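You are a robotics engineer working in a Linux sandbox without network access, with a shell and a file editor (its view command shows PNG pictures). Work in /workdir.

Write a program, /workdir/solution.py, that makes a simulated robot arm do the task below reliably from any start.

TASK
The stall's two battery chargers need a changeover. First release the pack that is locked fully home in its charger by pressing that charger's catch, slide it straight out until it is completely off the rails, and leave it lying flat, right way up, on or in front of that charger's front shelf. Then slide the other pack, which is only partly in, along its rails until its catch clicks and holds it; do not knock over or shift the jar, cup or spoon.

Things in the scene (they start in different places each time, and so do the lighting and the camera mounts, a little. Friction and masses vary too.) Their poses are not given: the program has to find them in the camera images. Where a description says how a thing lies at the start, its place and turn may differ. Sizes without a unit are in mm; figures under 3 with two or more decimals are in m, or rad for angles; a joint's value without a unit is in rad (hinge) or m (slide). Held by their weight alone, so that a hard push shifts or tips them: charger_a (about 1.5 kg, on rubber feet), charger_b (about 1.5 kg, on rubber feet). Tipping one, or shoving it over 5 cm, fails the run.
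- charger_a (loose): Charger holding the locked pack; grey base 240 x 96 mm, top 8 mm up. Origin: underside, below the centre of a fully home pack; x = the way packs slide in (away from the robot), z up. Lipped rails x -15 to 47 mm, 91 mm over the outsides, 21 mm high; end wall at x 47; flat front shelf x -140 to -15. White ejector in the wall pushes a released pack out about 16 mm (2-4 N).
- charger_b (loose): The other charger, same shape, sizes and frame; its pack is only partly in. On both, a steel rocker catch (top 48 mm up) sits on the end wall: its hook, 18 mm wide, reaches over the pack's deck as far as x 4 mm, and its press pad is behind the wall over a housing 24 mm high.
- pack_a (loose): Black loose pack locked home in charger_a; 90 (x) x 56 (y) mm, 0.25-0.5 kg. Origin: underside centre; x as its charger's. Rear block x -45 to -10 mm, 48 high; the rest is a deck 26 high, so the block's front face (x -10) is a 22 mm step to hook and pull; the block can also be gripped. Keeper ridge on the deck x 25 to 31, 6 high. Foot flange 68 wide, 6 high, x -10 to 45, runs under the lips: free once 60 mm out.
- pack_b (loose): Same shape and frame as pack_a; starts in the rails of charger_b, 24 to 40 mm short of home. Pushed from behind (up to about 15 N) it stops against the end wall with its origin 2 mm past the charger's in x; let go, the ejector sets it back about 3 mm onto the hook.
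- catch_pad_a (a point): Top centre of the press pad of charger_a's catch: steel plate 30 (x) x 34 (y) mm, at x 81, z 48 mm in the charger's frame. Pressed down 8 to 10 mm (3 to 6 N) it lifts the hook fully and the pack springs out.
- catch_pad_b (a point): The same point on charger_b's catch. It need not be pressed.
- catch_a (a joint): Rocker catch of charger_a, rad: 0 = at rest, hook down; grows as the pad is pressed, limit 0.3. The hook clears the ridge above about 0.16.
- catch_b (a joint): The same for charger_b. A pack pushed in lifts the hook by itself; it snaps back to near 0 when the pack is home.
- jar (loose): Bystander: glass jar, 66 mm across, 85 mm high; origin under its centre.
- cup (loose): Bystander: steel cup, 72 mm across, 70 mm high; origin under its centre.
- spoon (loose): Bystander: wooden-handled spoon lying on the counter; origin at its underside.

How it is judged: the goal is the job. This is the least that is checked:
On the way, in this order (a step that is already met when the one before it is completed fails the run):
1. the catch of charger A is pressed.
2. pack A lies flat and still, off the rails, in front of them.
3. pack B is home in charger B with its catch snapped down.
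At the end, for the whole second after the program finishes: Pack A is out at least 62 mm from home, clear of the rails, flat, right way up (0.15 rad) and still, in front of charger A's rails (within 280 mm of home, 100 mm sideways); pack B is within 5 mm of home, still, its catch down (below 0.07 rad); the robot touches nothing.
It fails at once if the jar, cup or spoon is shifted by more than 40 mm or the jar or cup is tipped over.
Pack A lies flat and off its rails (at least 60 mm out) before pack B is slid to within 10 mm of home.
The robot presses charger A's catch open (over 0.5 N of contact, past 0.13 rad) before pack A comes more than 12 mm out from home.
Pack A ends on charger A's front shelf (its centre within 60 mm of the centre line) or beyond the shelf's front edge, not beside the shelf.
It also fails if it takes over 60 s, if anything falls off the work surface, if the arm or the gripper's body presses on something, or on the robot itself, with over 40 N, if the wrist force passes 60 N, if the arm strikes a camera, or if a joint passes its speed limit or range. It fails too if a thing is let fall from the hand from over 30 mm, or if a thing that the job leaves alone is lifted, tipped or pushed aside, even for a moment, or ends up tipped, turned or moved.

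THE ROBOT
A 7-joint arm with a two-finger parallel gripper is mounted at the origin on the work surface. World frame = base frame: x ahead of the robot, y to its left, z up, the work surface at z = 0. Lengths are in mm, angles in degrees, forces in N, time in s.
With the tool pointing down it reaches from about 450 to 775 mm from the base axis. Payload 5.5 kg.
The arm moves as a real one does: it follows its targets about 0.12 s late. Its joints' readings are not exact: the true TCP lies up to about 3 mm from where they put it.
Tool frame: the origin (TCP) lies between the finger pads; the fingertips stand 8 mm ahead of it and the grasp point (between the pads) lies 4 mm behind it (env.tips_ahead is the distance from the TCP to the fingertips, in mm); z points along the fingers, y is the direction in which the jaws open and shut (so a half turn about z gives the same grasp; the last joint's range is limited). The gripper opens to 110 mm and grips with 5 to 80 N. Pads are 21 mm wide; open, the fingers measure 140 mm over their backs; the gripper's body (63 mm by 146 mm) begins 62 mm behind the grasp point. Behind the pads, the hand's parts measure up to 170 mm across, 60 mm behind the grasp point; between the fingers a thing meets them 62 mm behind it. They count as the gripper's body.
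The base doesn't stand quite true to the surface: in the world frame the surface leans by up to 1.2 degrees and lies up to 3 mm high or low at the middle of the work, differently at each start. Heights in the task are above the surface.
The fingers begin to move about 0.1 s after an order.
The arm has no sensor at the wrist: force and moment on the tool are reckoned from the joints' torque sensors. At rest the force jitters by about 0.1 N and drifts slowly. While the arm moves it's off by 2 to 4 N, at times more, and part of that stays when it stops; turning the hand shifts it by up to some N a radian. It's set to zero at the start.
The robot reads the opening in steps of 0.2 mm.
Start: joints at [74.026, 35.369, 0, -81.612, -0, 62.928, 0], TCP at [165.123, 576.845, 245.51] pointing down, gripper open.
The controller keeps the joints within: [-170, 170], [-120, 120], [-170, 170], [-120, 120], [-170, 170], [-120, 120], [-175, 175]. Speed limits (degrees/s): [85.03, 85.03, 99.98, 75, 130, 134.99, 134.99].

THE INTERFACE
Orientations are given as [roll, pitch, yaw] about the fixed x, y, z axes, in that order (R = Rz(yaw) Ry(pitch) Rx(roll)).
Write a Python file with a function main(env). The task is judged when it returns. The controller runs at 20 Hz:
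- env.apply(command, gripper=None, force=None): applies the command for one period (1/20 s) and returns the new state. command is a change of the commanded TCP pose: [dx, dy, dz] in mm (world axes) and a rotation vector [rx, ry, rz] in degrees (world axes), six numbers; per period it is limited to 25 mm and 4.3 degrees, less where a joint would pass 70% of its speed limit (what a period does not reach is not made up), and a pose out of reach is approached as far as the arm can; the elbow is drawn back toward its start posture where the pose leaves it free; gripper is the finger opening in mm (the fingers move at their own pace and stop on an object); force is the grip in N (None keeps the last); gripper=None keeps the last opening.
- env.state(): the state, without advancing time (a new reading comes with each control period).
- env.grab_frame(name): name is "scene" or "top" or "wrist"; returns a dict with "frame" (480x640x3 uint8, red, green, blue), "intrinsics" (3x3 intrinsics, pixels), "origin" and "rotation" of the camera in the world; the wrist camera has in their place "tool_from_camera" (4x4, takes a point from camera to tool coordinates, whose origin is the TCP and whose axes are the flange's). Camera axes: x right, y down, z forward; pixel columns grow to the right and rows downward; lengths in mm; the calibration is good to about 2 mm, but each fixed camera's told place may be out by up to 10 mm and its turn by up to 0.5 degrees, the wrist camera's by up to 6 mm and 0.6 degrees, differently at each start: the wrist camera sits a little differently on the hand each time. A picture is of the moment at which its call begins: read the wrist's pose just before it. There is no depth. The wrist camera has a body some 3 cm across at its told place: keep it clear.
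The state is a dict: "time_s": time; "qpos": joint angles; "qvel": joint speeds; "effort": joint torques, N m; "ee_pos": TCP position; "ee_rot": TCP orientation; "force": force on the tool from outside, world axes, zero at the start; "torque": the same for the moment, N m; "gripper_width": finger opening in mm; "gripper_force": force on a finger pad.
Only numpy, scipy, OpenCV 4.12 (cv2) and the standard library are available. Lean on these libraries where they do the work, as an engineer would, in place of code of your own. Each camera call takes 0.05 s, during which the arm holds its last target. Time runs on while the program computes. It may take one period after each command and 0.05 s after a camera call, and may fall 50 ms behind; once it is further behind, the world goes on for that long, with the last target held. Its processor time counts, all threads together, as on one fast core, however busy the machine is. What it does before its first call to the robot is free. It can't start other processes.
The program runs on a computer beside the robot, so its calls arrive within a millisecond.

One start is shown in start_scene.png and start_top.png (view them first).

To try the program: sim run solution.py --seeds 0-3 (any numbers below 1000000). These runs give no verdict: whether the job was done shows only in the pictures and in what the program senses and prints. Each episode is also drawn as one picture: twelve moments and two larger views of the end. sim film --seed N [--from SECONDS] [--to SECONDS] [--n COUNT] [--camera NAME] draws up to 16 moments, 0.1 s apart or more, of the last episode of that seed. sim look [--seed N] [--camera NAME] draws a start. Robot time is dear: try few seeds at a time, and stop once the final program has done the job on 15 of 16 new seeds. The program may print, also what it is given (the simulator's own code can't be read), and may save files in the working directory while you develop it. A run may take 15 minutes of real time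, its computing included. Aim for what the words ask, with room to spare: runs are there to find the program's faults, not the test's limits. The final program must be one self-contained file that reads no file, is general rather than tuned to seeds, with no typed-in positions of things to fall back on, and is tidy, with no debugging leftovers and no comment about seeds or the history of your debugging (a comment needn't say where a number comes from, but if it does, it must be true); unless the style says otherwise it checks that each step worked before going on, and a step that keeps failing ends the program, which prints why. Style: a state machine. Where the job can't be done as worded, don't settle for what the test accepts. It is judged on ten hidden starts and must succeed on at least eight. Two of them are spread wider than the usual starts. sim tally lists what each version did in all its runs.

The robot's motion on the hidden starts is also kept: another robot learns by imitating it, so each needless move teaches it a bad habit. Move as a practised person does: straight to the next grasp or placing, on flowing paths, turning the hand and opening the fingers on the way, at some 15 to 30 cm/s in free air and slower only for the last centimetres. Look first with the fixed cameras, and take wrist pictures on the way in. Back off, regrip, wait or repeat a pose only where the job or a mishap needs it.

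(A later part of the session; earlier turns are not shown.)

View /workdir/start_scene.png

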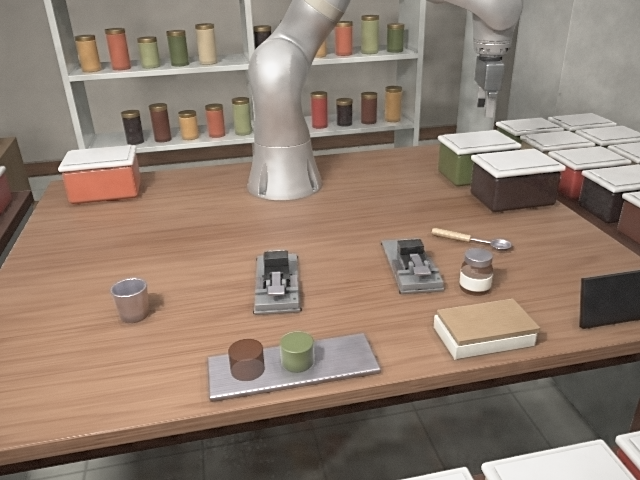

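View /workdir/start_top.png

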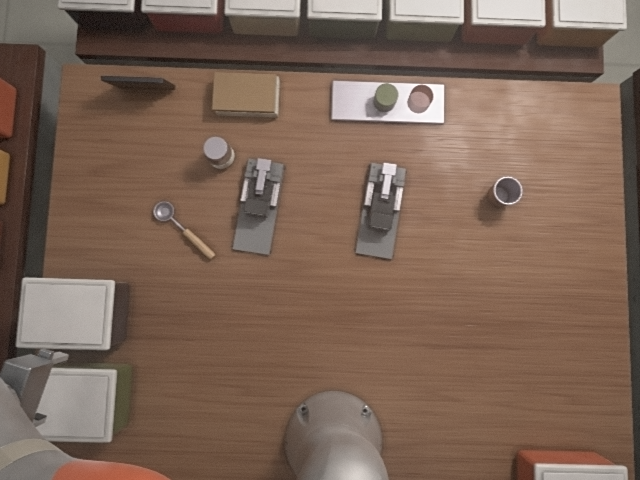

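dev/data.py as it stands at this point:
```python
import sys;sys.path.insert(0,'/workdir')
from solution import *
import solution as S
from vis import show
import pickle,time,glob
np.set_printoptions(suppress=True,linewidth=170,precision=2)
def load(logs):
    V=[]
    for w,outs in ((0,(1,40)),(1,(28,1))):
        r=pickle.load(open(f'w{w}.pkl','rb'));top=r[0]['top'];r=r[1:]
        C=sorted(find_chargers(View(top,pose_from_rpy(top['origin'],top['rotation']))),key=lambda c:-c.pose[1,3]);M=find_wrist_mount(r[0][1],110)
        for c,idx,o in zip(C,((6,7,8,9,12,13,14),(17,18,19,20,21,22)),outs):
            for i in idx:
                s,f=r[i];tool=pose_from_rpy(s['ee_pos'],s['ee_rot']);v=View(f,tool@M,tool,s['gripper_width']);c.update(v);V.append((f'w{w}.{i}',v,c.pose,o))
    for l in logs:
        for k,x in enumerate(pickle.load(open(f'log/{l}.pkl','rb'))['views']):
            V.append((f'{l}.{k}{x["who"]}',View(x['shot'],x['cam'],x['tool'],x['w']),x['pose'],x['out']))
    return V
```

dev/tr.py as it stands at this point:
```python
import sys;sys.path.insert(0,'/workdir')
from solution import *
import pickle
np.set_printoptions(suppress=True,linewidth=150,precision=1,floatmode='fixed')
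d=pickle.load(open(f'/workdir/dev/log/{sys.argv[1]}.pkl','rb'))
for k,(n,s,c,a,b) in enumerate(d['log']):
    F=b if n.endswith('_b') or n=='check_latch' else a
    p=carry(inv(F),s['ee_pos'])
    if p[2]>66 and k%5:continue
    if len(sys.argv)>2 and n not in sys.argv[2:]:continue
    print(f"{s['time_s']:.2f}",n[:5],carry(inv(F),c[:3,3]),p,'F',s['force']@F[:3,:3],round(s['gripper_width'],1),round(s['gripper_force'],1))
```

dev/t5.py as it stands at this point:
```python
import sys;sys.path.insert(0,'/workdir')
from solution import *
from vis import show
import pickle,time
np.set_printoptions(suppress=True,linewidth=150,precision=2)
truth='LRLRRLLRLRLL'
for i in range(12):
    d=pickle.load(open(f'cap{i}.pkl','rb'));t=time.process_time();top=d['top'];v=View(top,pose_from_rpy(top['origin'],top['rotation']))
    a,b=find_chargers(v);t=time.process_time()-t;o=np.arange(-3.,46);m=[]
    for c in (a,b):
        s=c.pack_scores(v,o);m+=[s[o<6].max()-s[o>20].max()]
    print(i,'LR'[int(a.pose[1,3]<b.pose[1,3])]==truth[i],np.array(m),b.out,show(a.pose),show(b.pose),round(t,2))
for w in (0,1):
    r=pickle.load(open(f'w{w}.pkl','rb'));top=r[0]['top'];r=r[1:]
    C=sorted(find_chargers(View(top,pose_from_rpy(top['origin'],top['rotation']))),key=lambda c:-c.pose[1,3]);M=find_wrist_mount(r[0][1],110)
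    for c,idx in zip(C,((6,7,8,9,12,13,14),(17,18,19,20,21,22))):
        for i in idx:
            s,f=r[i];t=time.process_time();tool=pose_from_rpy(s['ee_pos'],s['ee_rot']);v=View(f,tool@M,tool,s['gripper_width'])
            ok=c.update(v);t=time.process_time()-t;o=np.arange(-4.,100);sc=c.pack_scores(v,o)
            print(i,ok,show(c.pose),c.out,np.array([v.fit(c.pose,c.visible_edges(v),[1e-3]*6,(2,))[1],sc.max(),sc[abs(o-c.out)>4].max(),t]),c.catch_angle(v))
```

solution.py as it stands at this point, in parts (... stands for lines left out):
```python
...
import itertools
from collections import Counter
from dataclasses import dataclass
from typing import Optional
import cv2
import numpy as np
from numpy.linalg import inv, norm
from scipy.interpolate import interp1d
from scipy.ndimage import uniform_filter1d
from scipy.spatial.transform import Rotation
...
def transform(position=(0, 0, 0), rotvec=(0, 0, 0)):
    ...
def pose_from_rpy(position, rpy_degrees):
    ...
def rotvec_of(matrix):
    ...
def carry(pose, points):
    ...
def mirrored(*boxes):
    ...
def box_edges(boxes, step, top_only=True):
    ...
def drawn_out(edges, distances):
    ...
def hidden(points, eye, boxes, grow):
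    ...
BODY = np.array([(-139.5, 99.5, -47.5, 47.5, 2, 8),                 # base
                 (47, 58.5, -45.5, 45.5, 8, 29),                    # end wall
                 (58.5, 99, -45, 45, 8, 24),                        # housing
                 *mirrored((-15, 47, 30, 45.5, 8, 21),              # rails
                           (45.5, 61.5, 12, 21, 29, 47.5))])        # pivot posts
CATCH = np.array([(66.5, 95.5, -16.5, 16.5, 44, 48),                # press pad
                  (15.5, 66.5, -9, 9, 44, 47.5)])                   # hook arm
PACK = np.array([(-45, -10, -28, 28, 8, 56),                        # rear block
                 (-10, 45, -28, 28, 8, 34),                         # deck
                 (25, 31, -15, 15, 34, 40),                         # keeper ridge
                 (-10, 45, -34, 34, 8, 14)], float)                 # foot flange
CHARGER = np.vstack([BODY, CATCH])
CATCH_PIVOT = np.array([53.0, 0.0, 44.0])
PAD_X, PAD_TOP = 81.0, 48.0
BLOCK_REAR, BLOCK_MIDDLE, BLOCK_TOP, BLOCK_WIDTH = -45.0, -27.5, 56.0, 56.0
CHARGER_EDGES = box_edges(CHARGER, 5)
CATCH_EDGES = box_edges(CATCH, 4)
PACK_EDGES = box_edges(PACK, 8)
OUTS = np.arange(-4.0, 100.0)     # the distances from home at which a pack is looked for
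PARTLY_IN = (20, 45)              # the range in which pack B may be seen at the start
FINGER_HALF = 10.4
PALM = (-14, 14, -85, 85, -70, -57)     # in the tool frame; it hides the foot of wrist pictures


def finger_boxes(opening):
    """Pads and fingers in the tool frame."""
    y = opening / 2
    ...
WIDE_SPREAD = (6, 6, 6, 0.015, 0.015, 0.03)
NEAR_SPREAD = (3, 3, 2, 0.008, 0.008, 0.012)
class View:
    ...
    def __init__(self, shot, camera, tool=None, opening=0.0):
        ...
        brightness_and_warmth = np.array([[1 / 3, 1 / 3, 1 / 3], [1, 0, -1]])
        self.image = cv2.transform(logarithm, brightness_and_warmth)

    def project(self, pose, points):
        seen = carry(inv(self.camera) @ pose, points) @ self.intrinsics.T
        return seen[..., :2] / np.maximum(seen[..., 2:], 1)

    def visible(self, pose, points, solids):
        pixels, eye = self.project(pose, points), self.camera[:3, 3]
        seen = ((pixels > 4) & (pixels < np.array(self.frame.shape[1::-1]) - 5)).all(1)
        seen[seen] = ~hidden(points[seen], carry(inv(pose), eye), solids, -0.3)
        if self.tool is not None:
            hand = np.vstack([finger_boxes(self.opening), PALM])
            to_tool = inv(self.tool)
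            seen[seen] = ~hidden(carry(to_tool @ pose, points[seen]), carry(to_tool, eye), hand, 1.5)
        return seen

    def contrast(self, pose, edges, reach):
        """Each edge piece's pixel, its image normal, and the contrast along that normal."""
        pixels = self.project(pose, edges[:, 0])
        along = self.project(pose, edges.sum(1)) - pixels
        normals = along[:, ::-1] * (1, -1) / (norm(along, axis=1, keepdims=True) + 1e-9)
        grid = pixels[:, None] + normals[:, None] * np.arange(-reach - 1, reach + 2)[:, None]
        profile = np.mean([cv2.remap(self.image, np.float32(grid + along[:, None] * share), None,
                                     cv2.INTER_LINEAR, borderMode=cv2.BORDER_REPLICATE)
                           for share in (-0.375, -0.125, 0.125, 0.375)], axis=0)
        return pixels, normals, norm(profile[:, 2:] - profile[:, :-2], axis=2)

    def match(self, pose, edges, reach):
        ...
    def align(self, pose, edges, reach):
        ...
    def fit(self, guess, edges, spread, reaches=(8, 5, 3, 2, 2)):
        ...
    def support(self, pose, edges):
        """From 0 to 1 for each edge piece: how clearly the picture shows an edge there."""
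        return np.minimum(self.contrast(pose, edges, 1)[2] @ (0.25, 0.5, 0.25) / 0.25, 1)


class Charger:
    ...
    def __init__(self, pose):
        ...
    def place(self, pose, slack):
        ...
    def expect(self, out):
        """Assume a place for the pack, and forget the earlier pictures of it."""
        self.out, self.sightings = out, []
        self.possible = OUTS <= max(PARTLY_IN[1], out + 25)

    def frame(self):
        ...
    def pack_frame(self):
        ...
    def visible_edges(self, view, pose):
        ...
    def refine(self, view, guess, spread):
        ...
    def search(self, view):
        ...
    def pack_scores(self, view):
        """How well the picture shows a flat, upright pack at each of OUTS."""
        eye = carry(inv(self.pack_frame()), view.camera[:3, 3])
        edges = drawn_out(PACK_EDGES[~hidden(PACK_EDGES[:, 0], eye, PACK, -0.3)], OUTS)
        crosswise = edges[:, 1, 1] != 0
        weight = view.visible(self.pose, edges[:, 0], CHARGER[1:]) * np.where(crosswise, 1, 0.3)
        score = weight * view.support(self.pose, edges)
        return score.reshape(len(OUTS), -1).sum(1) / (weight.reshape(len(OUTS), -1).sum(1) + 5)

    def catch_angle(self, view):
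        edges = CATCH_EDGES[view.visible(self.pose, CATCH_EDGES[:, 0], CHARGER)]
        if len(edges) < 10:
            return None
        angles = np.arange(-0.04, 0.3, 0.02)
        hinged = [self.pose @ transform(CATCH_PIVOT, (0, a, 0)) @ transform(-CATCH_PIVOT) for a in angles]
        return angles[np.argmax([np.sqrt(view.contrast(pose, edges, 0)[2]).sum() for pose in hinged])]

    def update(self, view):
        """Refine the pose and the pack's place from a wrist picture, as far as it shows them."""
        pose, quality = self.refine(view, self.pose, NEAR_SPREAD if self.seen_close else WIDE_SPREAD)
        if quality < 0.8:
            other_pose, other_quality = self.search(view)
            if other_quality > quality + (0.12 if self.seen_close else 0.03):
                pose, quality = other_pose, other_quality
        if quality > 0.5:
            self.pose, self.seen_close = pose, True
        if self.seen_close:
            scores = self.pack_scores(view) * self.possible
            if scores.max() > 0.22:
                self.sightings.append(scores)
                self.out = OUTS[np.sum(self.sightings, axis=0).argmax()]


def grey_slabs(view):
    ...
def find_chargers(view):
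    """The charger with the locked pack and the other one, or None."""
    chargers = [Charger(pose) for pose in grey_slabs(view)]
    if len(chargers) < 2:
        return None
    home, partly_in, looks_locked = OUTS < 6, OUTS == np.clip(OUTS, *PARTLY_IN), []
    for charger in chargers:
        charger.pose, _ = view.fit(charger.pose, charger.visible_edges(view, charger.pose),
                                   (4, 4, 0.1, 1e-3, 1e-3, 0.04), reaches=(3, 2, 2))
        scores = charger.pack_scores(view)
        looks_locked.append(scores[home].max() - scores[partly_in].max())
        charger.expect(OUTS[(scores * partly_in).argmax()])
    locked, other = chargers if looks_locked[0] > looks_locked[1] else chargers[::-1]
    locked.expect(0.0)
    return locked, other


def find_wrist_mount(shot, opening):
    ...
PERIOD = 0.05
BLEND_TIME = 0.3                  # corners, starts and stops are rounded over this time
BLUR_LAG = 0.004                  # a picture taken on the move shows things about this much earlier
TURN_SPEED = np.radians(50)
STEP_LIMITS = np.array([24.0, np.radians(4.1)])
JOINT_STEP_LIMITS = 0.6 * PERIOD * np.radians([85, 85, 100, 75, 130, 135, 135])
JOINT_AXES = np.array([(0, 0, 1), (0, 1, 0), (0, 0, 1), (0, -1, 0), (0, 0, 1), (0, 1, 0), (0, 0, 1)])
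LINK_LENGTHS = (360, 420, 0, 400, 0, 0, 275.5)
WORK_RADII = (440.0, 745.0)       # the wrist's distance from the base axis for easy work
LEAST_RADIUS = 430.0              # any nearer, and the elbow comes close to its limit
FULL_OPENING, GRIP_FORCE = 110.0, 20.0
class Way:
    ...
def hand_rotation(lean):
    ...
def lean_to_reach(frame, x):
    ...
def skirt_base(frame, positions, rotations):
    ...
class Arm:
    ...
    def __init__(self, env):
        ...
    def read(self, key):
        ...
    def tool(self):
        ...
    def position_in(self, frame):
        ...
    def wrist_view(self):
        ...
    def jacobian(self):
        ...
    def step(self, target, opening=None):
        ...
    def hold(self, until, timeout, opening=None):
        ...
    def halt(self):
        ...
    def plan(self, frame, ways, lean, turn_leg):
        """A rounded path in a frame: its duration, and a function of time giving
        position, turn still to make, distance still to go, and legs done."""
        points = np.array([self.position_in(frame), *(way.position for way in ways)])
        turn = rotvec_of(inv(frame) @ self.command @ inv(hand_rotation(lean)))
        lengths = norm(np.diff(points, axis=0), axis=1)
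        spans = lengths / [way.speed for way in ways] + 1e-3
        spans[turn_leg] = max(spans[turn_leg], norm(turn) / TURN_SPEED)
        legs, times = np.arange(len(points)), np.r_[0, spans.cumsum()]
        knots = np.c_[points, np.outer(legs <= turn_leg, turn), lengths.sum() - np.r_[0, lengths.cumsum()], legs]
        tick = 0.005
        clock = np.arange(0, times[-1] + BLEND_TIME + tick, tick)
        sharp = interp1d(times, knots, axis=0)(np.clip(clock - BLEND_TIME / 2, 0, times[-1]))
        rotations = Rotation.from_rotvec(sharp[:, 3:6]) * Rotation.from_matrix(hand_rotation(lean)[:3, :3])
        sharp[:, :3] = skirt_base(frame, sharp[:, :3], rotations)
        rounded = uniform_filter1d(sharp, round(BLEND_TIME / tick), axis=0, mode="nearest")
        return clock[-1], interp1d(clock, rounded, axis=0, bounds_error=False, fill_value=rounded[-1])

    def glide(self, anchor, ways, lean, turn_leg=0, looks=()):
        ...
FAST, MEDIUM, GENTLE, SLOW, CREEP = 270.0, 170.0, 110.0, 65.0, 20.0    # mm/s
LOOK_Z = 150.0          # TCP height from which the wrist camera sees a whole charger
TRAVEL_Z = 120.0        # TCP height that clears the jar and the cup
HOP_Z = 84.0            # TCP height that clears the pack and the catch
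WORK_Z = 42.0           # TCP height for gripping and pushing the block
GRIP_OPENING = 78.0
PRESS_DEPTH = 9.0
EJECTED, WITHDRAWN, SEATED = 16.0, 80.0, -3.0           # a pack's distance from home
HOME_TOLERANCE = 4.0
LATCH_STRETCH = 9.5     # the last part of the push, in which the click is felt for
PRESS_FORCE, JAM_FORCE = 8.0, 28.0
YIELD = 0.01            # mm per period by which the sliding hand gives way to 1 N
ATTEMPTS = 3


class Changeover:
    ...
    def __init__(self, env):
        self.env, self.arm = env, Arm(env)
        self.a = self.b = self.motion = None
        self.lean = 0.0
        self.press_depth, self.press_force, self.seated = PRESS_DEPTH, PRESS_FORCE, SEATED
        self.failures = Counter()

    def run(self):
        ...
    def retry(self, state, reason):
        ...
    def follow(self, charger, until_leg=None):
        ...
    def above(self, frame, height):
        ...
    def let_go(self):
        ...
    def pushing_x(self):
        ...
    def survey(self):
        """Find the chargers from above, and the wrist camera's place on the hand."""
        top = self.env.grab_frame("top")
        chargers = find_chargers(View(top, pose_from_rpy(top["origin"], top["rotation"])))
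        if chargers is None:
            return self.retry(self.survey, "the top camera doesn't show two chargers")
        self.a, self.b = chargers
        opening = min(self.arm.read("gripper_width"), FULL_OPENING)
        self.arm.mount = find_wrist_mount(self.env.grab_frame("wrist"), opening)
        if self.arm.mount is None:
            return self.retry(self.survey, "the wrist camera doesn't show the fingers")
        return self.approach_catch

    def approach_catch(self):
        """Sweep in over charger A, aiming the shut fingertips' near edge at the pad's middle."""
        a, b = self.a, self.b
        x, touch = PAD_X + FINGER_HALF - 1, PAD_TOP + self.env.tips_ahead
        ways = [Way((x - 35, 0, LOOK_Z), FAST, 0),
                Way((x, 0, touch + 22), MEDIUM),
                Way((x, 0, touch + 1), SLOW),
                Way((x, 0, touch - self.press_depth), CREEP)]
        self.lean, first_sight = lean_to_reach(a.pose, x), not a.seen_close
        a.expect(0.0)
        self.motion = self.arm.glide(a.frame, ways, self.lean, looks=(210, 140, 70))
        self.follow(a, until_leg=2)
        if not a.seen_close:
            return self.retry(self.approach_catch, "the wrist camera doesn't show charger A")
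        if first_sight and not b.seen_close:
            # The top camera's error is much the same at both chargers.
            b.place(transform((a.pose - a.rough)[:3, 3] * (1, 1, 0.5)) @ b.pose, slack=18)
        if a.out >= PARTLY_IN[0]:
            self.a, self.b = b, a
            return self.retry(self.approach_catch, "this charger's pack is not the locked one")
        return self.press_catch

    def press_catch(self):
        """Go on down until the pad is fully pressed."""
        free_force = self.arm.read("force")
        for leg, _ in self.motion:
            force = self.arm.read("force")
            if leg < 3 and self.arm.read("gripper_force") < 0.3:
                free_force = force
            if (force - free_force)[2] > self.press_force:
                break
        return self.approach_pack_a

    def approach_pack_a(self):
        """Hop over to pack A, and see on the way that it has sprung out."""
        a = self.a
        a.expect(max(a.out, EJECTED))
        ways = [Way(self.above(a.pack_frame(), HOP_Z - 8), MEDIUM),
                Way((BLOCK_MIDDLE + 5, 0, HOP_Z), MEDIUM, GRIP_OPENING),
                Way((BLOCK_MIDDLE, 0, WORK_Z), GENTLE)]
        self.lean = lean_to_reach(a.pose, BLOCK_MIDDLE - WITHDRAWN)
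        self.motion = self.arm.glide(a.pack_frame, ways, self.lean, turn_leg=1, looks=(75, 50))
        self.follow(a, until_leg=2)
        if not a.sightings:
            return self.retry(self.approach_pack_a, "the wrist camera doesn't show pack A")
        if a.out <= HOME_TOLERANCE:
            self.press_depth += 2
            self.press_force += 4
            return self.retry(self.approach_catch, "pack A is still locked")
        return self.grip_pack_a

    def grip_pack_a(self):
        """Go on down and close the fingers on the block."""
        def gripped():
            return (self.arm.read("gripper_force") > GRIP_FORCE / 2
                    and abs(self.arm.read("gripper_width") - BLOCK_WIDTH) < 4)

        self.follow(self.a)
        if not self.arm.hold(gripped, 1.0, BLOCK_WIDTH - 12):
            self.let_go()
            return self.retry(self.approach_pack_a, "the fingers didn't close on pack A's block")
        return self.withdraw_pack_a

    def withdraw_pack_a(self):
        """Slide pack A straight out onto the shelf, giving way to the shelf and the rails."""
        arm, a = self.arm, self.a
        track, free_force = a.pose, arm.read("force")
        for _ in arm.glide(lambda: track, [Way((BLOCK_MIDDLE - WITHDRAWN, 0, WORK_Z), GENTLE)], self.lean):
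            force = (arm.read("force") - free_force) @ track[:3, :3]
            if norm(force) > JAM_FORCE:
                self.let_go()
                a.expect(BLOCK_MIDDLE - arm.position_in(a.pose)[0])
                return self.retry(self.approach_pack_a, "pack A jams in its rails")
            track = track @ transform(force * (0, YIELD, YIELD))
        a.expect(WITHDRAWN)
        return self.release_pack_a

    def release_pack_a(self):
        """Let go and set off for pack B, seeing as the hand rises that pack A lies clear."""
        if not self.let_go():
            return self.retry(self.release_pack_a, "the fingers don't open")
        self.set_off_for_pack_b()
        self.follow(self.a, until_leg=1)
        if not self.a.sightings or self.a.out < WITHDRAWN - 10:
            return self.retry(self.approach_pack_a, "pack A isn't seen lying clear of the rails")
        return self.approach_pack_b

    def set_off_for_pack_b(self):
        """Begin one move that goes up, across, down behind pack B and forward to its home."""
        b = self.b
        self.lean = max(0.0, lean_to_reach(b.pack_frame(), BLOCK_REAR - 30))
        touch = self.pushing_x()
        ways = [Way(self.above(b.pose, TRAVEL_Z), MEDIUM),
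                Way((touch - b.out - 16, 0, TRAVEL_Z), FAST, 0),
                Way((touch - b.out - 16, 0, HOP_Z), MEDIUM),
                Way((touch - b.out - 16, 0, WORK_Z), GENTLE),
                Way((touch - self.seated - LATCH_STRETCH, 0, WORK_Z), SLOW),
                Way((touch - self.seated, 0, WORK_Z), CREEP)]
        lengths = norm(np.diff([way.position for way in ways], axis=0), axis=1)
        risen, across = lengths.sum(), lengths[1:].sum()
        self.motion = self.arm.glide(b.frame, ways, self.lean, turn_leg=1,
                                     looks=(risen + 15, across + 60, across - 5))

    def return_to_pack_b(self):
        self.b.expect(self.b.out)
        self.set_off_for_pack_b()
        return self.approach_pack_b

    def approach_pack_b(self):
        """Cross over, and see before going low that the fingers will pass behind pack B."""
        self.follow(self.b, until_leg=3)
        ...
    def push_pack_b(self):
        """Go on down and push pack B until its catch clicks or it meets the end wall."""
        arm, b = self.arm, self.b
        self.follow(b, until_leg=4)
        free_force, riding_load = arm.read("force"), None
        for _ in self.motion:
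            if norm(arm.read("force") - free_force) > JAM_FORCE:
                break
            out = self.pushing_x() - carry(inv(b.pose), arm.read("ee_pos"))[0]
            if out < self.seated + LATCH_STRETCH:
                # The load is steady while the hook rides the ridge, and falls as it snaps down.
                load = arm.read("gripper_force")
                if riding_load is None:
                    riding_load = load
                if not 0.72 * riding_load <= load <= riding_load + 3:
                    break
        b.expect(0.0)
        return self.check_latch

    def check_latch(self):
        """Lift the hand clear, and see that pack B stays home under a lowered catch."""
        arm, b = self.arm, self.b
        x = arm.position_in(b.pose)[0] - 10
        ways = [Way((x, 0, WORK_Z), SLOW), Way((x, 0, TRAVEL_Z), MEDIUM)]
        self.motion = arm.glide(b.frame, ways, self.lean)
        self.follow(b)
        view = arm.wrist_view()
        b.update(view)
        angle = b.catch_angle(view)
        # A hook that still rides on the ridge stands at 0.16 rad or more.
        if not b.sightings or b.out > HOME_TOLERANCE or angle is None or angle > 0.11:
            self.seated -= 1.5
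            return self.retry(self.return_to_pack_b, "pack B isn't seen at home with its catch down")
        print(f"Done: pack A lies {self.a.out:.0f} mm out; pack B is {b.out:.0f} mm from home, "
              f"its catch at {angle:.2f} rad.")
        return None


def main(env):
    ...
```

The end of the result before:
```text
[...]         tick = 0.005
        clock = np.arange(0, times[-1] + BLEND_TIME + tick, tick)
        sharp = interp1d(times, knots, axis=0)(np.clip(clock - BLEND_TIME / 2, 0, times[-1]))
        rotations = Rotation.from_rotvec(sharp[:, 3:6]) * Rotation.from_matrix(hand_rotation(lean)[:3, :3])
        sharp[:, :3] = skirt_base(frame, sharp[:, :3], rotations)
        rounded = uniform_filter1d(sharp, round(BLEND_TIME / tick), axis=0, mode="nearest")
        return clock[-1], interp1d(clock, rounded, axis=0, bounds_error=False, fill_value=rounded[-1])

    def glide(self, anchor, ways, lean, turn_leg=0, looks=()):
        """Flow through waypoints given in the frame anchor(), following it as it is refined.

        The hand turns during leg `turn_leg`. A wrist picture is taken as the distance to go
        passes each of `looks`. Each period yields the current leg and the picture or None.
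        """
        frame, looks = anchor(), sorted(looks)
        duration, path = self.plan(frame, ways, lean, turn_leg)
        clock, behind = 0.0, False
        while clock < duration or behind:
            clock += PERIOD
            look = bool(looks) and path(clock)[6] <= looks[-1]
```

```bash
cd /workdir/dev; cat > t9.py <<'E'
from data import *
d=pickle.load(open('log/14.pkl','rb'));X=d['views']
cv2.imwrite('z.png',np.vstack([np.hstack([X[i]['shot']['frame'][...,::-1] for i in r]) for r in ((0,1,2),(3,4,8))]))
for l in range(2,16):
  for x in pickle.load(open(f'log/{l}.pkl','rb'))['views']:
    if x['state']=='check_latch':
        v=View(x['shot'],x['cam'],x['tool'],x['w']);T=x['pose'];e=CATCH_EDGES[v.visible(T,CATCH_EDGES[:,0],CHARGER)]
        print(l,len(e),np.array([np.sqrt(v.contrast(T@transform(CATCH_PIVOT,(0,a,0))@transform(-CATCH_PIVOT),e,0)[2]).mean() for a in np.arange(-.08,.3,.04)]))
E
python3 t9.py; python3 tr.py 14 push_pack_b | sed -n 10,28p
```

View /workdir/dev/z.png

```text
2 24 [0.77 0.84 0.91 0.94 0.94 0.9  0.82 0.74 0.71 0.64]
3 22 [0.83 0.86 0.86 0.87 0.81 0.71 0.61 0.56 0.48 0.42]
4 20 [0.81 0.84 0.84 0.78 0.7  0.63 0.52 0.47 0.44 0.37]
5 22 [0.77 0.8  0.81 0.81 0.77 0.7  0.61 0.49 0.46 0.39]
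6 18 [0.8  0.84 0.85 0.84 0.78 0.63 0.55 0.55 0.41 0.38]
7 12 [0.66 0.74 0.79 0.81 0.77 0.68 0.49 0.36 0.35 0.29]
7 18 [0.82 0.85 0.85 0.83 0.77 0.66 0.54 0.48 0.44 0.37]
8 22 [0.72 0.78 0.81 0.79 0.77 0.74 0.65 0.59 0.53 0.51]
9 12 [0.81 0.88 0.88 0.81 0.67 0.59 0.57 0.53 0.4  0.3 ]
10 22 [0.84 0.86 0.84 0.77 0.67 0.54 0.45 0.4  0.4  0.36]
11 20 [0.84 0.88 0.9  0.9  0.88 0.83 0.72 0.62 0.56 0.53]
12 18 [0.63 0.7  0.72 0.7  0.63 0.56 0.48 0.45 0.39 0.38]
13 18 [0.76 0.81 0.82 0.79 0.72 0.6  0.5  0.47 0.39 0.36]
14 22 [0.54 0.59 0.64 0.65 0.68 0.68 0.68 0.65 0.62 0.6 ]
14 22 [0.75 0.78 0.79 0.79 0.76 0.71 0.67 0.63 0.62 0.59]
15 22 [0.81 0.84 0.86 0.84 0.79 0.67 0.56 0.47 0.44 0.37]
9.84 push_ [-77.7  -0.0  42.0] [-84.6  -0.0  42.1] F [-1.0 -1.8  1.2] 0.5 0.0
9.89 push_ [-74.5  -0.0  42.0] [-81.4  -0.0  42.0] F [ 0.1 -1.9  1.1] 0.5 0.0
9.94 push_ [-71.2  -0.0  42.0] [-78.2  -0.0  42.0] F [-0.2 -2.4  1.4] 0.5 0.4
9.99 push_ [-68.2  -0.0  42.0] [-75.0  -0.0  42.0] F [-2.4 -2.7  5.7] 0.5 1.5
10.04 push_ [-65.6  -0.0  42.0] [-72.0   0.0  42.0] F [-4.3 -2.2  6.5] 0.5 1.9
10.09 push_ [-63.3  -0.0  42.0] [-69.2   0.0  42.0] F [-8.5 -1.1 11.6] 0.5 4.5
10.14 push_ [-61.4  -0.0  42.0] [-66.8   0.0  42.0] F [-11.2  -0.9  13.0] 0.5 5.2
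10.19 push_ [-59.9  -0.0  42.0] [-64.5   0.1  42.0] F [-7.8 -0.1 10.0] 0.5 4.2
10.24 push_ [-58.8  -0.0  42.0] [-62.5   0.0  42.0] F [-7.1 -1.1 10.2] 0.5 4.1
10.29 push_ [-57.8  -0.0  42.0] [-60.9   0.0  42.0] F [-7.7 -1.4  9.2] 0.5 4.0
10.34 push_ [-56.8  -0.0  42.0] [-59.7   0.0  42.0] F [-7.8 -1.7  8.8] 0.5 4.1
10.39 push_ [-55.8  -0.0  42.0] [-58.6   0.0  42.0] F [-8.5 -1.3  9.1] 0.5 4.2
10.44 push_ [-54.8  -0.0  42.0] [-57.5   0.0  42.0] F [-8.4 -1.5  8.5] 0.5 4.2
10.49 push_ [-54.0  -0.0  42.0] [-56.3   0.0  42.0] F [-5.3 -0.7  3.6] 0.5 2.7
12.09 push_ [-73.4   0.0  73.4] [-73.0  -0.0  87.6] F [-0.3 -3.6  0.7] 0.5 0.0
12.29 push_ [-72.9   0.0  52.0] [-73.4  -0.0  63.0] F [ 1.1 -2.6  1.2] 0.5 0.0
12.34 push_ [-71.9   0.0  48.2] [-73.2  -0.0  57.8] F [ 0.6 -2.1  2.4] 0.5 0.0
12.39 push_ [-70.4   0.0  45.3] [-72.7   0.0  53.1] F [-0.4 -0.6  1.9] 0.5 0.0
12.44 push_ [-68.4   0.0  43.3] [-71.8   0.0  49.3] F [ 0.5 -2.1  1.3] 0.5 0.0
```

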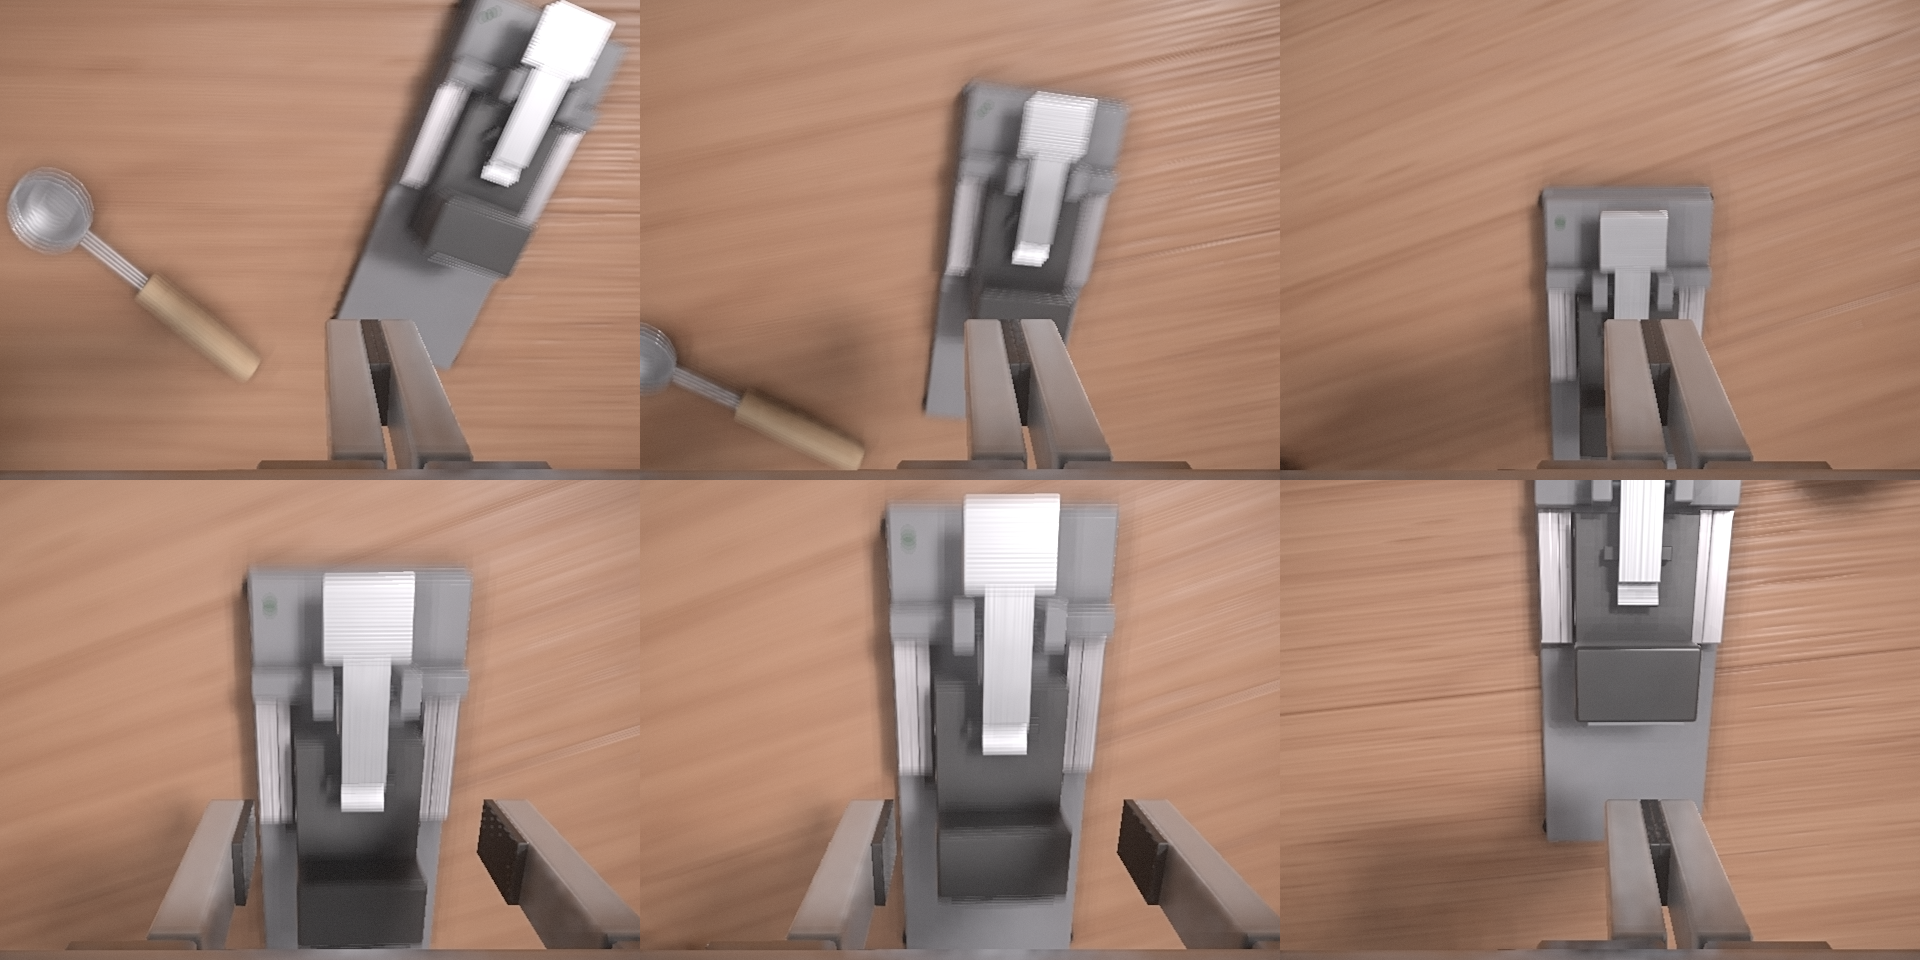

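```bash
cd /workdir; cp solution.py dev/prev.py; python3 - <<'E'
s=open('solution.py').read()
def rep(a,b):
    global s
    assert s.count(a)==1,a
    s=s.replace(a,b)
def between(a,b,new):
    global s
    i=s.index(a);j=s.index(b,i);s=s[:i]+new+s[j:]
rep('''reach):
        """Each edge piece's pixel, its image normal, and the contrast along that normal."""''','''reach, width=1):
        """Each edge piece's pixel, its image normal, and along that normal the contrast
        between the points `width` pixels to either side."""''')
rep("np.arange(-reach - 1, reach + 2)","np.arange(-reach - width, reach + width + 1)")
rep("profile[:, 2:] - profile[:, :-2]","profile[:, 2 * width:] - profile[:, :-2 * width]")
rep("        return np.minimum(self.contrast(pose, edges, 1)[2] @ (0.25, 0.5, 0.25) / 0.25, 1)",
"""        width = 1 if self.tool is None else 3       # wrist pictures are blurred by the motion
        return np.tanh(self.contrast(pose, edges, 1, width)[2] @ (0.25, 0.5, 0.25) / 0.25)""")
rep("def visible(self, pose, points, solids):","def visible(self, pose, points, solids, margin=-0.3):")
rep("carry(inv(pose), eye), solids, -0.3)","carry(inv(pose), eye), solids, margin)")
rep("edges[:, 0], CHARGER[1:])","edges[:, 0], AROUND_PACK, 1.5)")
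rep("CATCH_PIVOT =","HOOK_TIP = (4, 16, -9, 9, 36, 46)\nAROUND_PACK = np.vstack([CHARGER[1:], HOOK_TIP])\nCATCH_PIVOT =")
between("    def approach_pack_a","    def grip_pack_a",'''    def approach_pack_a(self):
        """Hop over and down around pack A's block, seeing on the way that it has sprung out."""
        a = self.a
        aim = max(a.out, EJECTED)
        a.expect(aim)
        ways = [Way(self.above(a.pose, HOP_Z - 8), MEDIUM),
                Way((BLOCK_MIDDLE - aim + 5, 0, HOP_Z), MEDIUM, GRIP_OPENING),
                Way((BLOCK_MIDDLE - aim, 0, WORK_Z), GENTLE)]
        self.lean = lean_to_reach(a.pose, BLOCK_MIDDLE - WITHDRAWN)
        self.motion = self.arm.glide(a.frame, ways, self.lean, turn_leg=1, looks=(45, 18))
        self.follow(a)
        if not a.sightings:
            return self.retry(self.approach_pack_a, "the wrist camera doesn't show pack A")
        if a.out <= HOME_TOLERANCE:
            return self.retry(self.return_to_catch, "pack A is still locked")
        if abs(a.out - aim) > 12:
            return self.retry(self.approach_pack_a, "pack A's block is not between the fingers")
        return self.grip_pack_a

    def return_to_catch(self):
        """Rise off the locked pack, so as to press again and harder."""
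        self.press_depth += 2
        self.press_force += 4
        self.motion = self.arm.glide(self.a.frame, [Way(self.above(self.a.pose, HOP_Z), MEDIUM)], self.lean)
        self.follow(self.a)
        return self.approach_catch

''')
rep('"""Go on down and close the fingers on the block."""','"""Close the fingers on the block."""')
rep("        self.follow(self.a)\n        if not self.arm.hold(gripped","        if not self.arm.hold(gripped")
rep("across + 60, across - 5))","across + 60, across + 5, across - 28))")
rep("        self.lean = 0.0\n","        self.lean, self.clicked = 0.0, False\n")
rep('''                if not 0.72 * riding_load <= load <= riding_load + 3:
''','''                self.clicked = riding_load > 1 and load < 0.72 * riding_load
                if self.clicked or load > riding_load + 3:
''')
rep('free_force, riding_load = arm.read("force"), None','free_force, riding_load, self.clicked = arm.read("force"), None, False')
between("        angle = b.catch_angle(view)","        return None\n\n\ndef main",'''        if not (b.sightings and b.out <= HOME_TOLERANCE and (self.clicked or b.catch_is_down(view))):
            self.seated -= 1.5
            return self.retry(self.return_to_pack_b, "pack B isn't seen at home with its catch down")
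        print(f"Done: pack A lies {self.a.out:.0f} mm out; pack B stays {b.out:.0f} mm from home, "
              f"its catch {'felt to click' if self.clicked else 'seen to be down'}.")
''')
between("    def catch_angle","    def update",'''    def catch_is_down(self, view):
        """Whether the hook is seen well below the 0.16 rad at which it rides on the ridge."""
        edges = CATCH_EDGES[view.visible(self.pose, CATCH_EDGES[:, 0], CHARGER)]
        if len(edges) < 6:
            return False
        angles = np.arange(-0.04, 0.3, 0.02)
        hinged = [self.pose @ transform(CATCH_PIVOT, (0, a, 0)) @ transform(-CATCH_PIVOT) for a in angles]
        return angles[np.argmax([np.sqrt(view.contrast(pose, edges, 0)[2]).sum() for pose in hinged])] < 0.11

    def clearly_partly_in(self):
        if not self.sightings:
            return False
        scores = np.sum(self.sightings, axis=0)
        return scores[PARTLY_IN].max() > 1.2 * scores[AT_HOME].max()

''')
rep("if a.out >= PARTLY_IN[0]:","if a.clearly_partly_in():")
rep("PARTLY_IN = (20, 45)              # the range in which pack B may be seen at the start\n","AT_HOME, PARTLY_IN = OUTS < 6, (OUTS >= 20) & (OUTS <= 45)\n")
rep("OUTS <= max(PARTLY_IN[1], out + 25)","PARTLY_IN | (OUTS <= out + 25)")
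rep("home, partly_in, looks_locked = OUTS < 6, OUTS == np.clip(OUTS, *PARTLY_IN), []","looks_locked = []")
rep("scores[home].max() - scores[partly_in].max()","scores[AT_HOME].max() - scores[PARTLY_IN].max()")
rep("scores * partly_in","scores * PARTLY_IN")
rep("    def return_to_pack_b(self):\n",'    def return_to_pack_b(self):\n        """Rise for a fresh look at pack B and another push."""\n')
open('solution.py','w').write(s)
E
cd dev; cat > t10.py <<'E'
from data import *
import prev
for M in (prev,S):
  R=[];tp=[]
  for l in range(2,int(sys.argv[1])+1):
    d=pickle.load(open(f'log/{l}.pkl','rb'));X=d['views']
    if l==7:continue
    top=d['top'];v=M.View(top,pose_from_rpy(top['origin'],top['rotation']));a,b=M.find_chargers(v)
    m=[(lambda s:s[AT_HOME].max()-s[PARTLY_IN].max())(c.pack_scores(v)) for c in(a,b)];tp.append((m[0]-m[1])*(1 if norm((a.pose-X[0]['pose'])[:2,3])<50 else -1))
    row=[]
    for st,ex in (('approach_catch',1),('approach_pack_a',16),('release_pack_a',78),('approach_pack_b',None),('check_latch',1)):
        Y=[x for x in X[:10] if x['state']==st][:3 if st=='approach_catch' else 2];ex=ex or Y[-1]['out'];sc=[]
        for x in Y:
            c=M.Charger(x['pose']);c.expect(ex);sc.append(c.pack_scores(M.View(x['shot'],x['cam'],x['tool'],x['w']))*c.possible)
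        sc=np.mean(sc,0);t=sc[abs(OUTS-ex)<=3].max();row+=[t,t/sc[abs(OUTS-ex)>5].max(),OUTS[sc.argmax()]]
    R.append(row)
  print(np.array(R));print('top margin',np.array(tp))
E
OPENBLAS_NUM_THREADS=1 python3 t10.py 15; sed -i '/^for w in/,$d; s/;o=np.arange(-3.,46)/;o=OUTS/; s/pack_scores(v,o)/pack_scores(v)/; s/s\[o>20\]/s[PARTLY_IN]/' t5.py; python3 t5.py | cut -c1-32
```

```text
[[ 0.54  2.1   1.    0.45  1.59 16.    0.64  1.68 76.    0.4   2.07 29.    0.59  2.56  1.  ]
 [ 0.43  1.58  2.    0.4   1.6  15.    0.5   2.04 78.    0.55  1.59 32.    0.45  1.53  2.  ]
 [ 0.51  1.98  2.    0.55  1.78 17.    0.53  1.78 77.    0.52  1.73 25.    0.49  1.86  1.  ]
 [ 0.59  2.2   2.    0.62  1.86 17.    0.67  1.83 77.    0.47  2.56 24.    0.54  2.07  0.  ]
 [ 0.43  2.07  2.    0.41  1.71 17.    0.51  1.86 76.    0.47  2.19 27.    0.48  1.74  1.  ]
 [ 0.32  1.34 -1.    0.41  1.49 17.    0.56  2.1  79.    0.49  1.49 36.    0.55  1.71  1.  ]
 [ 0.55  1.89  1.    0.49  1.63 17.    0.63  1.98 79.    0.43  1.25 37.    0.49  1.41  1.  ]
 [ 0.39  1.88  0.    0.37  1.56 15.    0.5   1.74 80.    0.37  3.35 26.    0.43  1.73  1.  ]
 [ 0.57  2.02  2.    0.56  1.86 17.    0.59  1.77 79.    0.57  1.91 28.    0.55  1.83  1.  ]
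 [ 0.37  1.8   1.    0.38  1.87 16.    0.5   2.18 78.    0.54  1.94 30.    0.37  1.42  1.  ]
 [ 0.52  1.93  2.    0.43  1.65 17.    0.56  1.58 78.    0.4   1.34 38.    0.49  1.75  2.  ]
 [ 0.2   1.23 -2.    0.24  1.17 18.    0.4   1.58 78.    0.38  2.7  26.    0.43  1.37  2.  ]
 [ 0.42  1.95  1.    0.46  2.03 16.    0.54  1.75 79.    0.44  1.61 33.    0.41  1.4   0.  ]]
top margin [0.19 0.26 0.43 0.37 0.49 0.31 0.35 0.4  0.24 0.25 0.17 0.19 0.19]
[[ 0.64  2.2   1.    0.69  1.77 16.    0.68  1.63 77.    0.64  1.7  30.    0.67  2.27  0.  ]
 [ 0.5   1.59  1.    0.61  1.79 16.    0.61  1.73 78.    0.65  1.45 32.    0.55  1.65  2.  ]
 [ 0.61  1.94  1.    0.67  1.51 16.    0.64  1.43 77.    0.67  1.69 25.    0.67  1.92  2.  ]
 [ 0.64  1.91  1.    0.76  1.76 17.    0.73  1.62 77.    0.55  1.95 23.    0.64  2.1  -1.  ]
 [ 0.53  2.06  2.    0.61  1.74 17.    0.63  1.62 76.    0.55  1.77 28.    0.58  1.67  1.  ]
 [ 0.43  1.4   0.    0.64  1.35 16.    0.67  1.65 79.    0.6   1.29 36.    0.67  1.74  2.  ]
 [ 0.63  1.81  1.    0.68  1.54 17.    0.69  1.61 79.    0.7   1.53 37.    0.68  1.68  1.  ]
 [ 0.53  2.09  0.    0.58  1.68 15.    0.59  1.65 79.    0.53  2.76 26.    0.55  1.73 -1.  ]
 [ 0.63  1.91  1.    0.72  1.51 17.    0.69  1.45 80.    0.68  1.61 28.    0.71  1.98  1.  ]
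 [ 0.46  1.84  1.    0.61  2.05 15.    0.6   1.94 78.    0.59  2.01 30.    0.5   1.55  1.  ]
 [ 0.6   1.96  1.    0.64  1.65 16.    0.71  1.8  78.    0.57  1.37 38.    0.56  1.71  3.  ]
 [ 0.34  1.35 -1.    0.43  1.36 17.    0.57  1.65 78.    0.48  2.12 25.    0.54  1.6   2.  ]
 [ 0.57  2.11  0.    0.65  1.94 15.    0.64  1.65 79.    0.62  1.46 33.    0.59  1.79 -1.  ]]
top margin [0.15 0.26 0.41 0.37 0.43 0.29 0.29 0.35 0.28 0.27 0.16 0.22 0.16]
0 True [ 0.2  -0.02] 40.0 [583.0
1 True [ 0.12 -0.18] 25.0 [ 441.
2 True [ 0.12 -0.03] 29.0 [570.6
3 True [ 0.18 -0.09] 31.0 [ 498.
4 True [ 0.22 -0.18] 23.0 [ 587.
5 True [ 0.22 -0.2 ] 26.0 [589.0
6 True [ 0.2  -0.15] 23.0 [514.7
7 True [ 0.14 -0.02] 34.0 [ 527.
8 True [ 0.25 -0.03] 36.0 [552.3
9 True [ 0.25 -0.09] 26.0 [504.0
10 True [ 0.23 -0.07] 34.0 [577.
11 True [ 0.19 -0.08] 28.0 [510.
```

```bash
cd /workdir; python3 - <<'E'
s=open('solution.py').read()
def rep(a,b):
    global s
    assert s.count(a)==1,a
    s=s.replace(a,b)
rep("HOME_TOLERANCE = 4.0","HOME_TOLERANCE = 5.0")
rep("if a.out <= HOME_TOLERANCE:","if a.out < EJECTED / 2:")
rep("scores.max() > 0.22","scores.max() > 0.25")
rep("        knots = np.c_[points, np.outer(legs <= turn_leg, turn), lengths.sum() - np.r_[0, lengths.cumsum()], legs]\n","        to_go = lengths.sum() - np.r_[0, lengths.cumsum()]\n        knots = np.c_[points, np.outer(legs <= turn_leg, turn), to_go, legs]\n")
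rep('''        return scores[PARTLY_IN].max() > 1.2''','''        return scores[PARTLY_IN].max() > 1.2''')
rep("    def clearly_partly_in(self):\n",'    def clearly_partly_in(self):\n        """Whether the wrist pictures speak clearly against the pack being at home."""\n')
open('solution.py','w').write(s)
E
sed -n '/^# -* the job/,$p' solution.py; sim run solution.py --seeds 100-103
```

```text
# ------------------------------------------------------------------ the job

FAST, MEDIUM, GENTLE, SLOW, CREEP = 270.0, 170.0, 110.0, 65.0, 20.0    # mm/s
LOOK_Z = 150.0          # TCP height from which the wrist camera sees a whole charger
TRAVEL_Z = 120.0        # TCP height that clears the jar and the cup
HOP_Z = 84.0            # TCP height that clears the pack and the catch
WORK_Z = 42.0           # TCP height for gripping and pushing the block
GRIP_OPENING = 78.0
PRESS_DEPTH = 9.0
EJECTED, WITHDRAWN, SEATED = 16.0, 80.0, -3.0           # a pack's distance from home
HOME_TOLERANCE = 5.0
LATCH_STRETCH = 9.5     # the last part of the push, in which the click is felt for
PRESS_FORCE, JAM_FORCE = 8.0, 28.0
YIELD = 0.01            # mm per period by which the sliding hand gives way to 1 N
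ATTEMPTS = 3


class Changeover:
    """The state machine. Each state does or checks one step and returns the next state.

    A move may run on through several states as `self.motion`, so that checks cost no stop.
    """

    def __init__(self, env):
        self.env, self.arm = env, Arm(env)
        self.a = self.b = self.motion = None
        self.lean, self.clicked = 0.0, False
        self.press_depth, self.press_force, self.seated = PRESS_DEPTH, PRESS_FORCE, SEATED
        self.failures = Counter()

    def run(self):
        state = self.survey
        while state:
            state = state()

    def retry(self, state, reason):
        """The state that mends a failed step, or the end once that has been tried enough."""
        self.arm.halt()
        self.failures[reason] += 1
        if self.failures[reason] >= ATTEMPTS:
            print(f"Stopping: {reason}.")
            return None
        print(f"Trying again: {reason}.")
        return state

    def follow(self, charger, until_leg=None):
        """Carry on with the move up to a leg, using its pictures to locate a charger."""
        for leg, view in self.motion:
            if view:
                charger.update(view)
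            if until_leg is not None and leg >= until_leg:
                break

    def above(self, frame, height):
        """The point straight over the hand, at least at the given height in a frame."""
        x, y, z = self.arm.position_in(frame)
        return x, y, max(z, height)

    def let_go(self):
        return self.arm.hold(lambda: self.arm.read("gripper_width") > BLOCK_WIDTH + 4, 1.0, GRIP_OPENING)

    def pushing_x(self):
        """The TCP's x in a pack's frame as the fingers touch its rear; leaning, they meet its top edge."""
        return BLOCK_REAR - FINGER_HALF / np.cos(self.lean) - (BLOCK_TOP - WORK_Z) * np.tan(self.lean)

    def survey(self):
        """Find the chargers from above, and the wrist camera's place on the hand."""
        top = self.env.grab_frame("top")
        chargers = find_chargers(View(top, pose_from_rpy(top["origin"], top["rotation"])))
        if chargers is None:
            return self.retry(self.survey, "the top camera doesn't show two chargers")
        self.a, self.b = chargers
        opening = min(self.arm.read("gripper_width"), FULL_OPENING)
        self.arm.mount = find_wrist_mount(self.env.grab_frame("wrist"), opening)
        if self.arm.mount is None:
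            return self.retry(self.survey, "the wrist camera doesn't show the fingers")
        return self.approach_catch

    def approach_catch(self):
        """Sweep in over charger A, aiming the shut fingertips' near edge at the pad's middle."""
        a, b = self.a, self.b
        x, touch = PAD_X + FINGER_HALF - 1, PAD_TOP + self.env.tips_ahead
        ways = [Way((x - 35, 0, LOOK_Z), FAST, 0),
                Way((x, 0, touch + 22), MEDIUM),
                Way((x, 0, touch + 1), SLOW),
                Way((x, 0, touch - self.press_depth), CREEP)]
        self.lean, first_sight = lean_to_reach(a.pose, x), not a.seen_close
        a.expect(0.0)
        self.motion = self.arm.glide(a.frame, ways, self.lean, looks=(210, 140, 70))
        self.follow(a, until_leg=2)
        if not a.seen_close:
            return self.retry(self.approach_catch, "the wrist camera doesn't show charger A")
        if first_sight and not b.seen_close:
            # The top camera's error is much the same at both chargers.
            b.place(transform((a.pose - a.rough)[:3, 3] * (1, 1, 0.5)) @ b.pose, slack=18)
        if a.clearly_partly_in():
            self.a, self.b = b, a
            return self.retry(self.approach_catch, "this charger's pack is not the locked one")
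        return self.press_catch

    def press_catch(self):
        """Go on down until the pad is fully pressed."""
        free_force = self.arm.read("force")
        for leg, _ in self.motion:
            force = self.arm.read("force")
            if leg < 3 and self.arm.read("gripper_force") < 0.3:
                free_force = force
            if (force - free_force)[2] > self.press_force:
                break
        return self.approach_pack_a

    def approach_pack_a(self):
        """Hop over and down around pack A's block, seeing on the way that it has sprung out."""
        a = self.a
        aim = max(a.out, EJECTED)
        a.expect(aim)
        ways = [Way(self.above(a.pose, HOP_Z - 8), MEDIUM),
                Way((BLOCK_MIDDLE - aim + 5, 0, HOP_Z), MEDIUM, GRIP_OPENING),
                Way((BLOCK_MIDDLE - aim, 0, WORK_Z), GENTLE)]
        self.lean = lean_to_reach(a.pose, BLOCK_MIDDLE - WITHDRAWN)
        self.motion = self.arm.glide(a.frame, ways, self.lean, turn_leg=1, looks=(45, 18))
        self.follow(a)
        if not a.sightings:
            return self.retry(self.approach_pack_a, "the wrist camera doesn't show pack A")
        if a.out < EJECTED / 2:
            return self.retry(self.return_to_catch, "pack A is still locked")
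        if abs(a.out - aim) > 12:
            return self.retry(self.approach_pack_a, "pack A's block is not between the fingers")
        return self.grip_pack_a

    def return_to_catch(self):
        """Rise off the locked pack, so as to press again and harder."""
        self.press_depth += 2
        self.press_force += 4
        self.motion = self.arm.glide(self.a.frame, [Way(self.above(self.a.pose, HOP_Z), MEDIUM)], self.lean)
        self.follow(self.a)
        return self.approach_catch

    def grip_pack_a(self):
        """Close the fingers on the block."""
        def gripped():
            return (self.arm.read("gripper_force") > GRIP_FORCE / 2
                    and abs(self.arm.read("gripper_width") - BLOCK_WIDTH) < 4)

        if not self.arm.hold(gripped, 1.0, BLOCK_WIDTH - 12):
            self.let_go()
            return self.retry(self.approach_pack_a, "the fingers didn't close on pack A's block")
        return self.withdraw_pack_a

    def withdraw_pack_a(self):
        """Slide pack A straight out onto the shelf, giving way to the shelf and the rails."""
        arm, a = self.arm, self.a
        track, free_force = a.pose, arm.read("force")
        for _ in arm.glide(lambda: track, [Way((BLOCK_MIDDLE - WITHDRAWN, 0, WORK_Z), GENTLE)], self.lean):
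            force = (arm.read("force") - free_force) @ track[:3, :3]
            if norm(force) > JAM_FORCE:
                self.let_go()
                a.expect(BLOCK_MIDDLE - arm.position_in(a.pose)[0])
                return self.retry(self.approach_pack_a, "pack A jams in its rails")
            track = track @ transform(force * (0, YIELD, YIELD))
        a.expect(WITHDRAWN)
        return self.release_pack_a

    def release_pack_a(self):
        """Let go and set off for pack B, seeing as the hand rises that pack A lies clear."""
        if not self.let_go():
            return self.retry(self.release_pack_a, "the fingers don't open")
        self.set_off_for_pack_b()
        self.follow(self.a, until_leg=1)
        if not self.a.sightings or self.a.out < WITHDRAWN - 10:
            return self.retry(self.approach_pack_a, "pack A isn't seen lying clear of the rails")
        return self.approach_pack_b

    def set_off_for_pack_b(self):
        """Begin one move that goes up, across, down behind pack B and forward to its home."""
        b = self.b
        self.lean = max(0.0, lean_to_reach(b.pack_frame(), BLOCK_REAR - 30))
        touch = self.pushing_x()
        ways = [Way(self.above(b.pose, TRAVEL_Z), MEDIUM),
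                Way((touch - b.out - 16, 0, TRAVEL_Z), FAST, 0),
                Way((touch - b.out - 16, 0, HOP_Z), MEDIUM),
                Way((touch - b.out - 16, 0, WORK_Z), GENTLE),
                Way((touch - self.seated - LATCH_STRETCH, 0, WORK_Z), SLOW),
                Way((touch - self.seated, 0, WORK_Z), CREEP)]
        lengths = norm(np.diff([way.position for way in ways], axis=0), axis=1)
        risen, across = lengths.sum(), lengths[1:].sum()
        self.motion = self.arm.glide(b.frame, ways, self.lean, turn_leg=1,
                                     looks=(risen + 15, across + 60, across + 5, across - 28))

    def return_to_pack_b(self):
        """Rise for a fresh look at pack B and another push."""
        self.b.expect(self.b.out)
        self.set_off_for_pack_b()
        return self.approach_pack_b

    def approach_pack_b(self):
        """Cross over, and see before going low that the fingers will pass behind pack B."""
        self.follow(self.b, until_leg=3)
        if not self.b.sightings:
            return self.retry(self.return_to_pack_b, "the wrist camera doesn't show pack B")
        if carry(inv(self.b.pack_frame()), self.arm.read("ee_pos"))[0] > self.pushing_x() - 4:
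            return self.retry(self.return_to_pack_b, "the fingers are not behind pack B")
        return self.push_pack_b

    def push_pack_b(self):
        """Go on down and push pack B until its catch clicks or it meets the end wall."""
        arm, b = self.arm, self.b
        self.follow(b, until_leg=4)
        free_force, riding_load, self.clicked = arm.read("force"), None, False
        for _ in self.motion:
            if norm(arm.read("force") - free_force) > JAM_FORCE:
                break
            out = self.pushing_x() - carry(inv(b.pose), arm.read("ee_pos"))[0]
            if out < self.seated + LATCH_STRETCH:
                # The load is steady while the hook rides the ridge, and falls as it snaps down.
                load = arm.read("gripper_force")
                if riding_load is None:
                    riding_load = load
                self.clicked = riding_load > 1 and load < 0.72 * riding_load
                if self.clicked or load > riding_load + 3:
                    break
        b.expect(0.0)
        return self.check_latch

    def check_latch(self):
        """Lift the hand clear, and see that pack B stays home under a lowered catch."""
        arm, b = self.arm, self.b
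        x = arm.position_in(b.pose)[0] - 10
        ways = [Way((x, 0, WORK_Z), SLOW), Way((x, 0, TRAVEL_Z), MEDIUM)]
        self.motion = arm.glide(b.frame, ways, self.lean)
        self.follow(b)
        view = arm.wrist_view()
        b.update(view)
        if not (b.sightings and b.out <= HOME_TOLERANCE and (self.clicked or b.catch_is_down(view))):
            self.seated -= 1.5
            return self.retry(self.return_to_pack_b, "pack B isn't seen at home with its catch down")
        print(f"Done: pack A lies {self.a.out:.0f} mm out; pack B stays {b.out:.0f} mm from home, "
              f"its catch {'felt to click' if self.clicked else 'seen to be down'}.")
        return None


def main(env):
    Changeover(env).run()
seed 100: ran (12.42 s, 0.12 s of it while the program computed)
  peaks (forces smoothed over 0.04 s; joint_speed as a share of its limit): {'wrist_N': 12.65, 'joint_speed': 0.53}
  printed:
    Done: pack A lies 80 mm out; pack B stays 2 mm from home, its catch felt to click.
seed 101: ran (12.87 s, 0.12 s of it while the program computed)
  peaks (forces smoothed over 0.04 s; joint_speed as a share of its limit): {'wrist_N': 19.78, 'joint_speed': 0.46}
  printed:
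    Done: pack A lies 80 mm out; pack B stays 2 mm from home, its catch felt to click.
seed 102: ran (12.97 s, 0.12 s of it while the program computed)
  peaks (forces smoothed over 0.04 s; joint_speed as a share of its limit): {'wrist_N': 24.45, 'joint_speed': 0.54}
  printed:
    Done: pack A lies 79 mm out; pack B stays 1 mm from home, its catch seen to be down.
seed 103: ran (13.22 s, 0.12 s of it while the program computed)
  peaks (forces smoothed over 0.04 s; joint_speed as a share of its limit): {'wrist_N': 14.81, 'joint_speed': 0.47}
  printed:
    Done: pack A lies 80 mm out; pack B stays 1 mm from home, its catch seen to be down.
seed 100 drawn, picture: /workdir/pics/film_38_100.png
seed 101 drawn, picture: /workdir/pics/film_38_101.png
seed 102 drawn, picture: /workdir/pics/film_38_102.png
seed 103 drawn, picture: /workdir/pics/film_38_103.png
4 run
```

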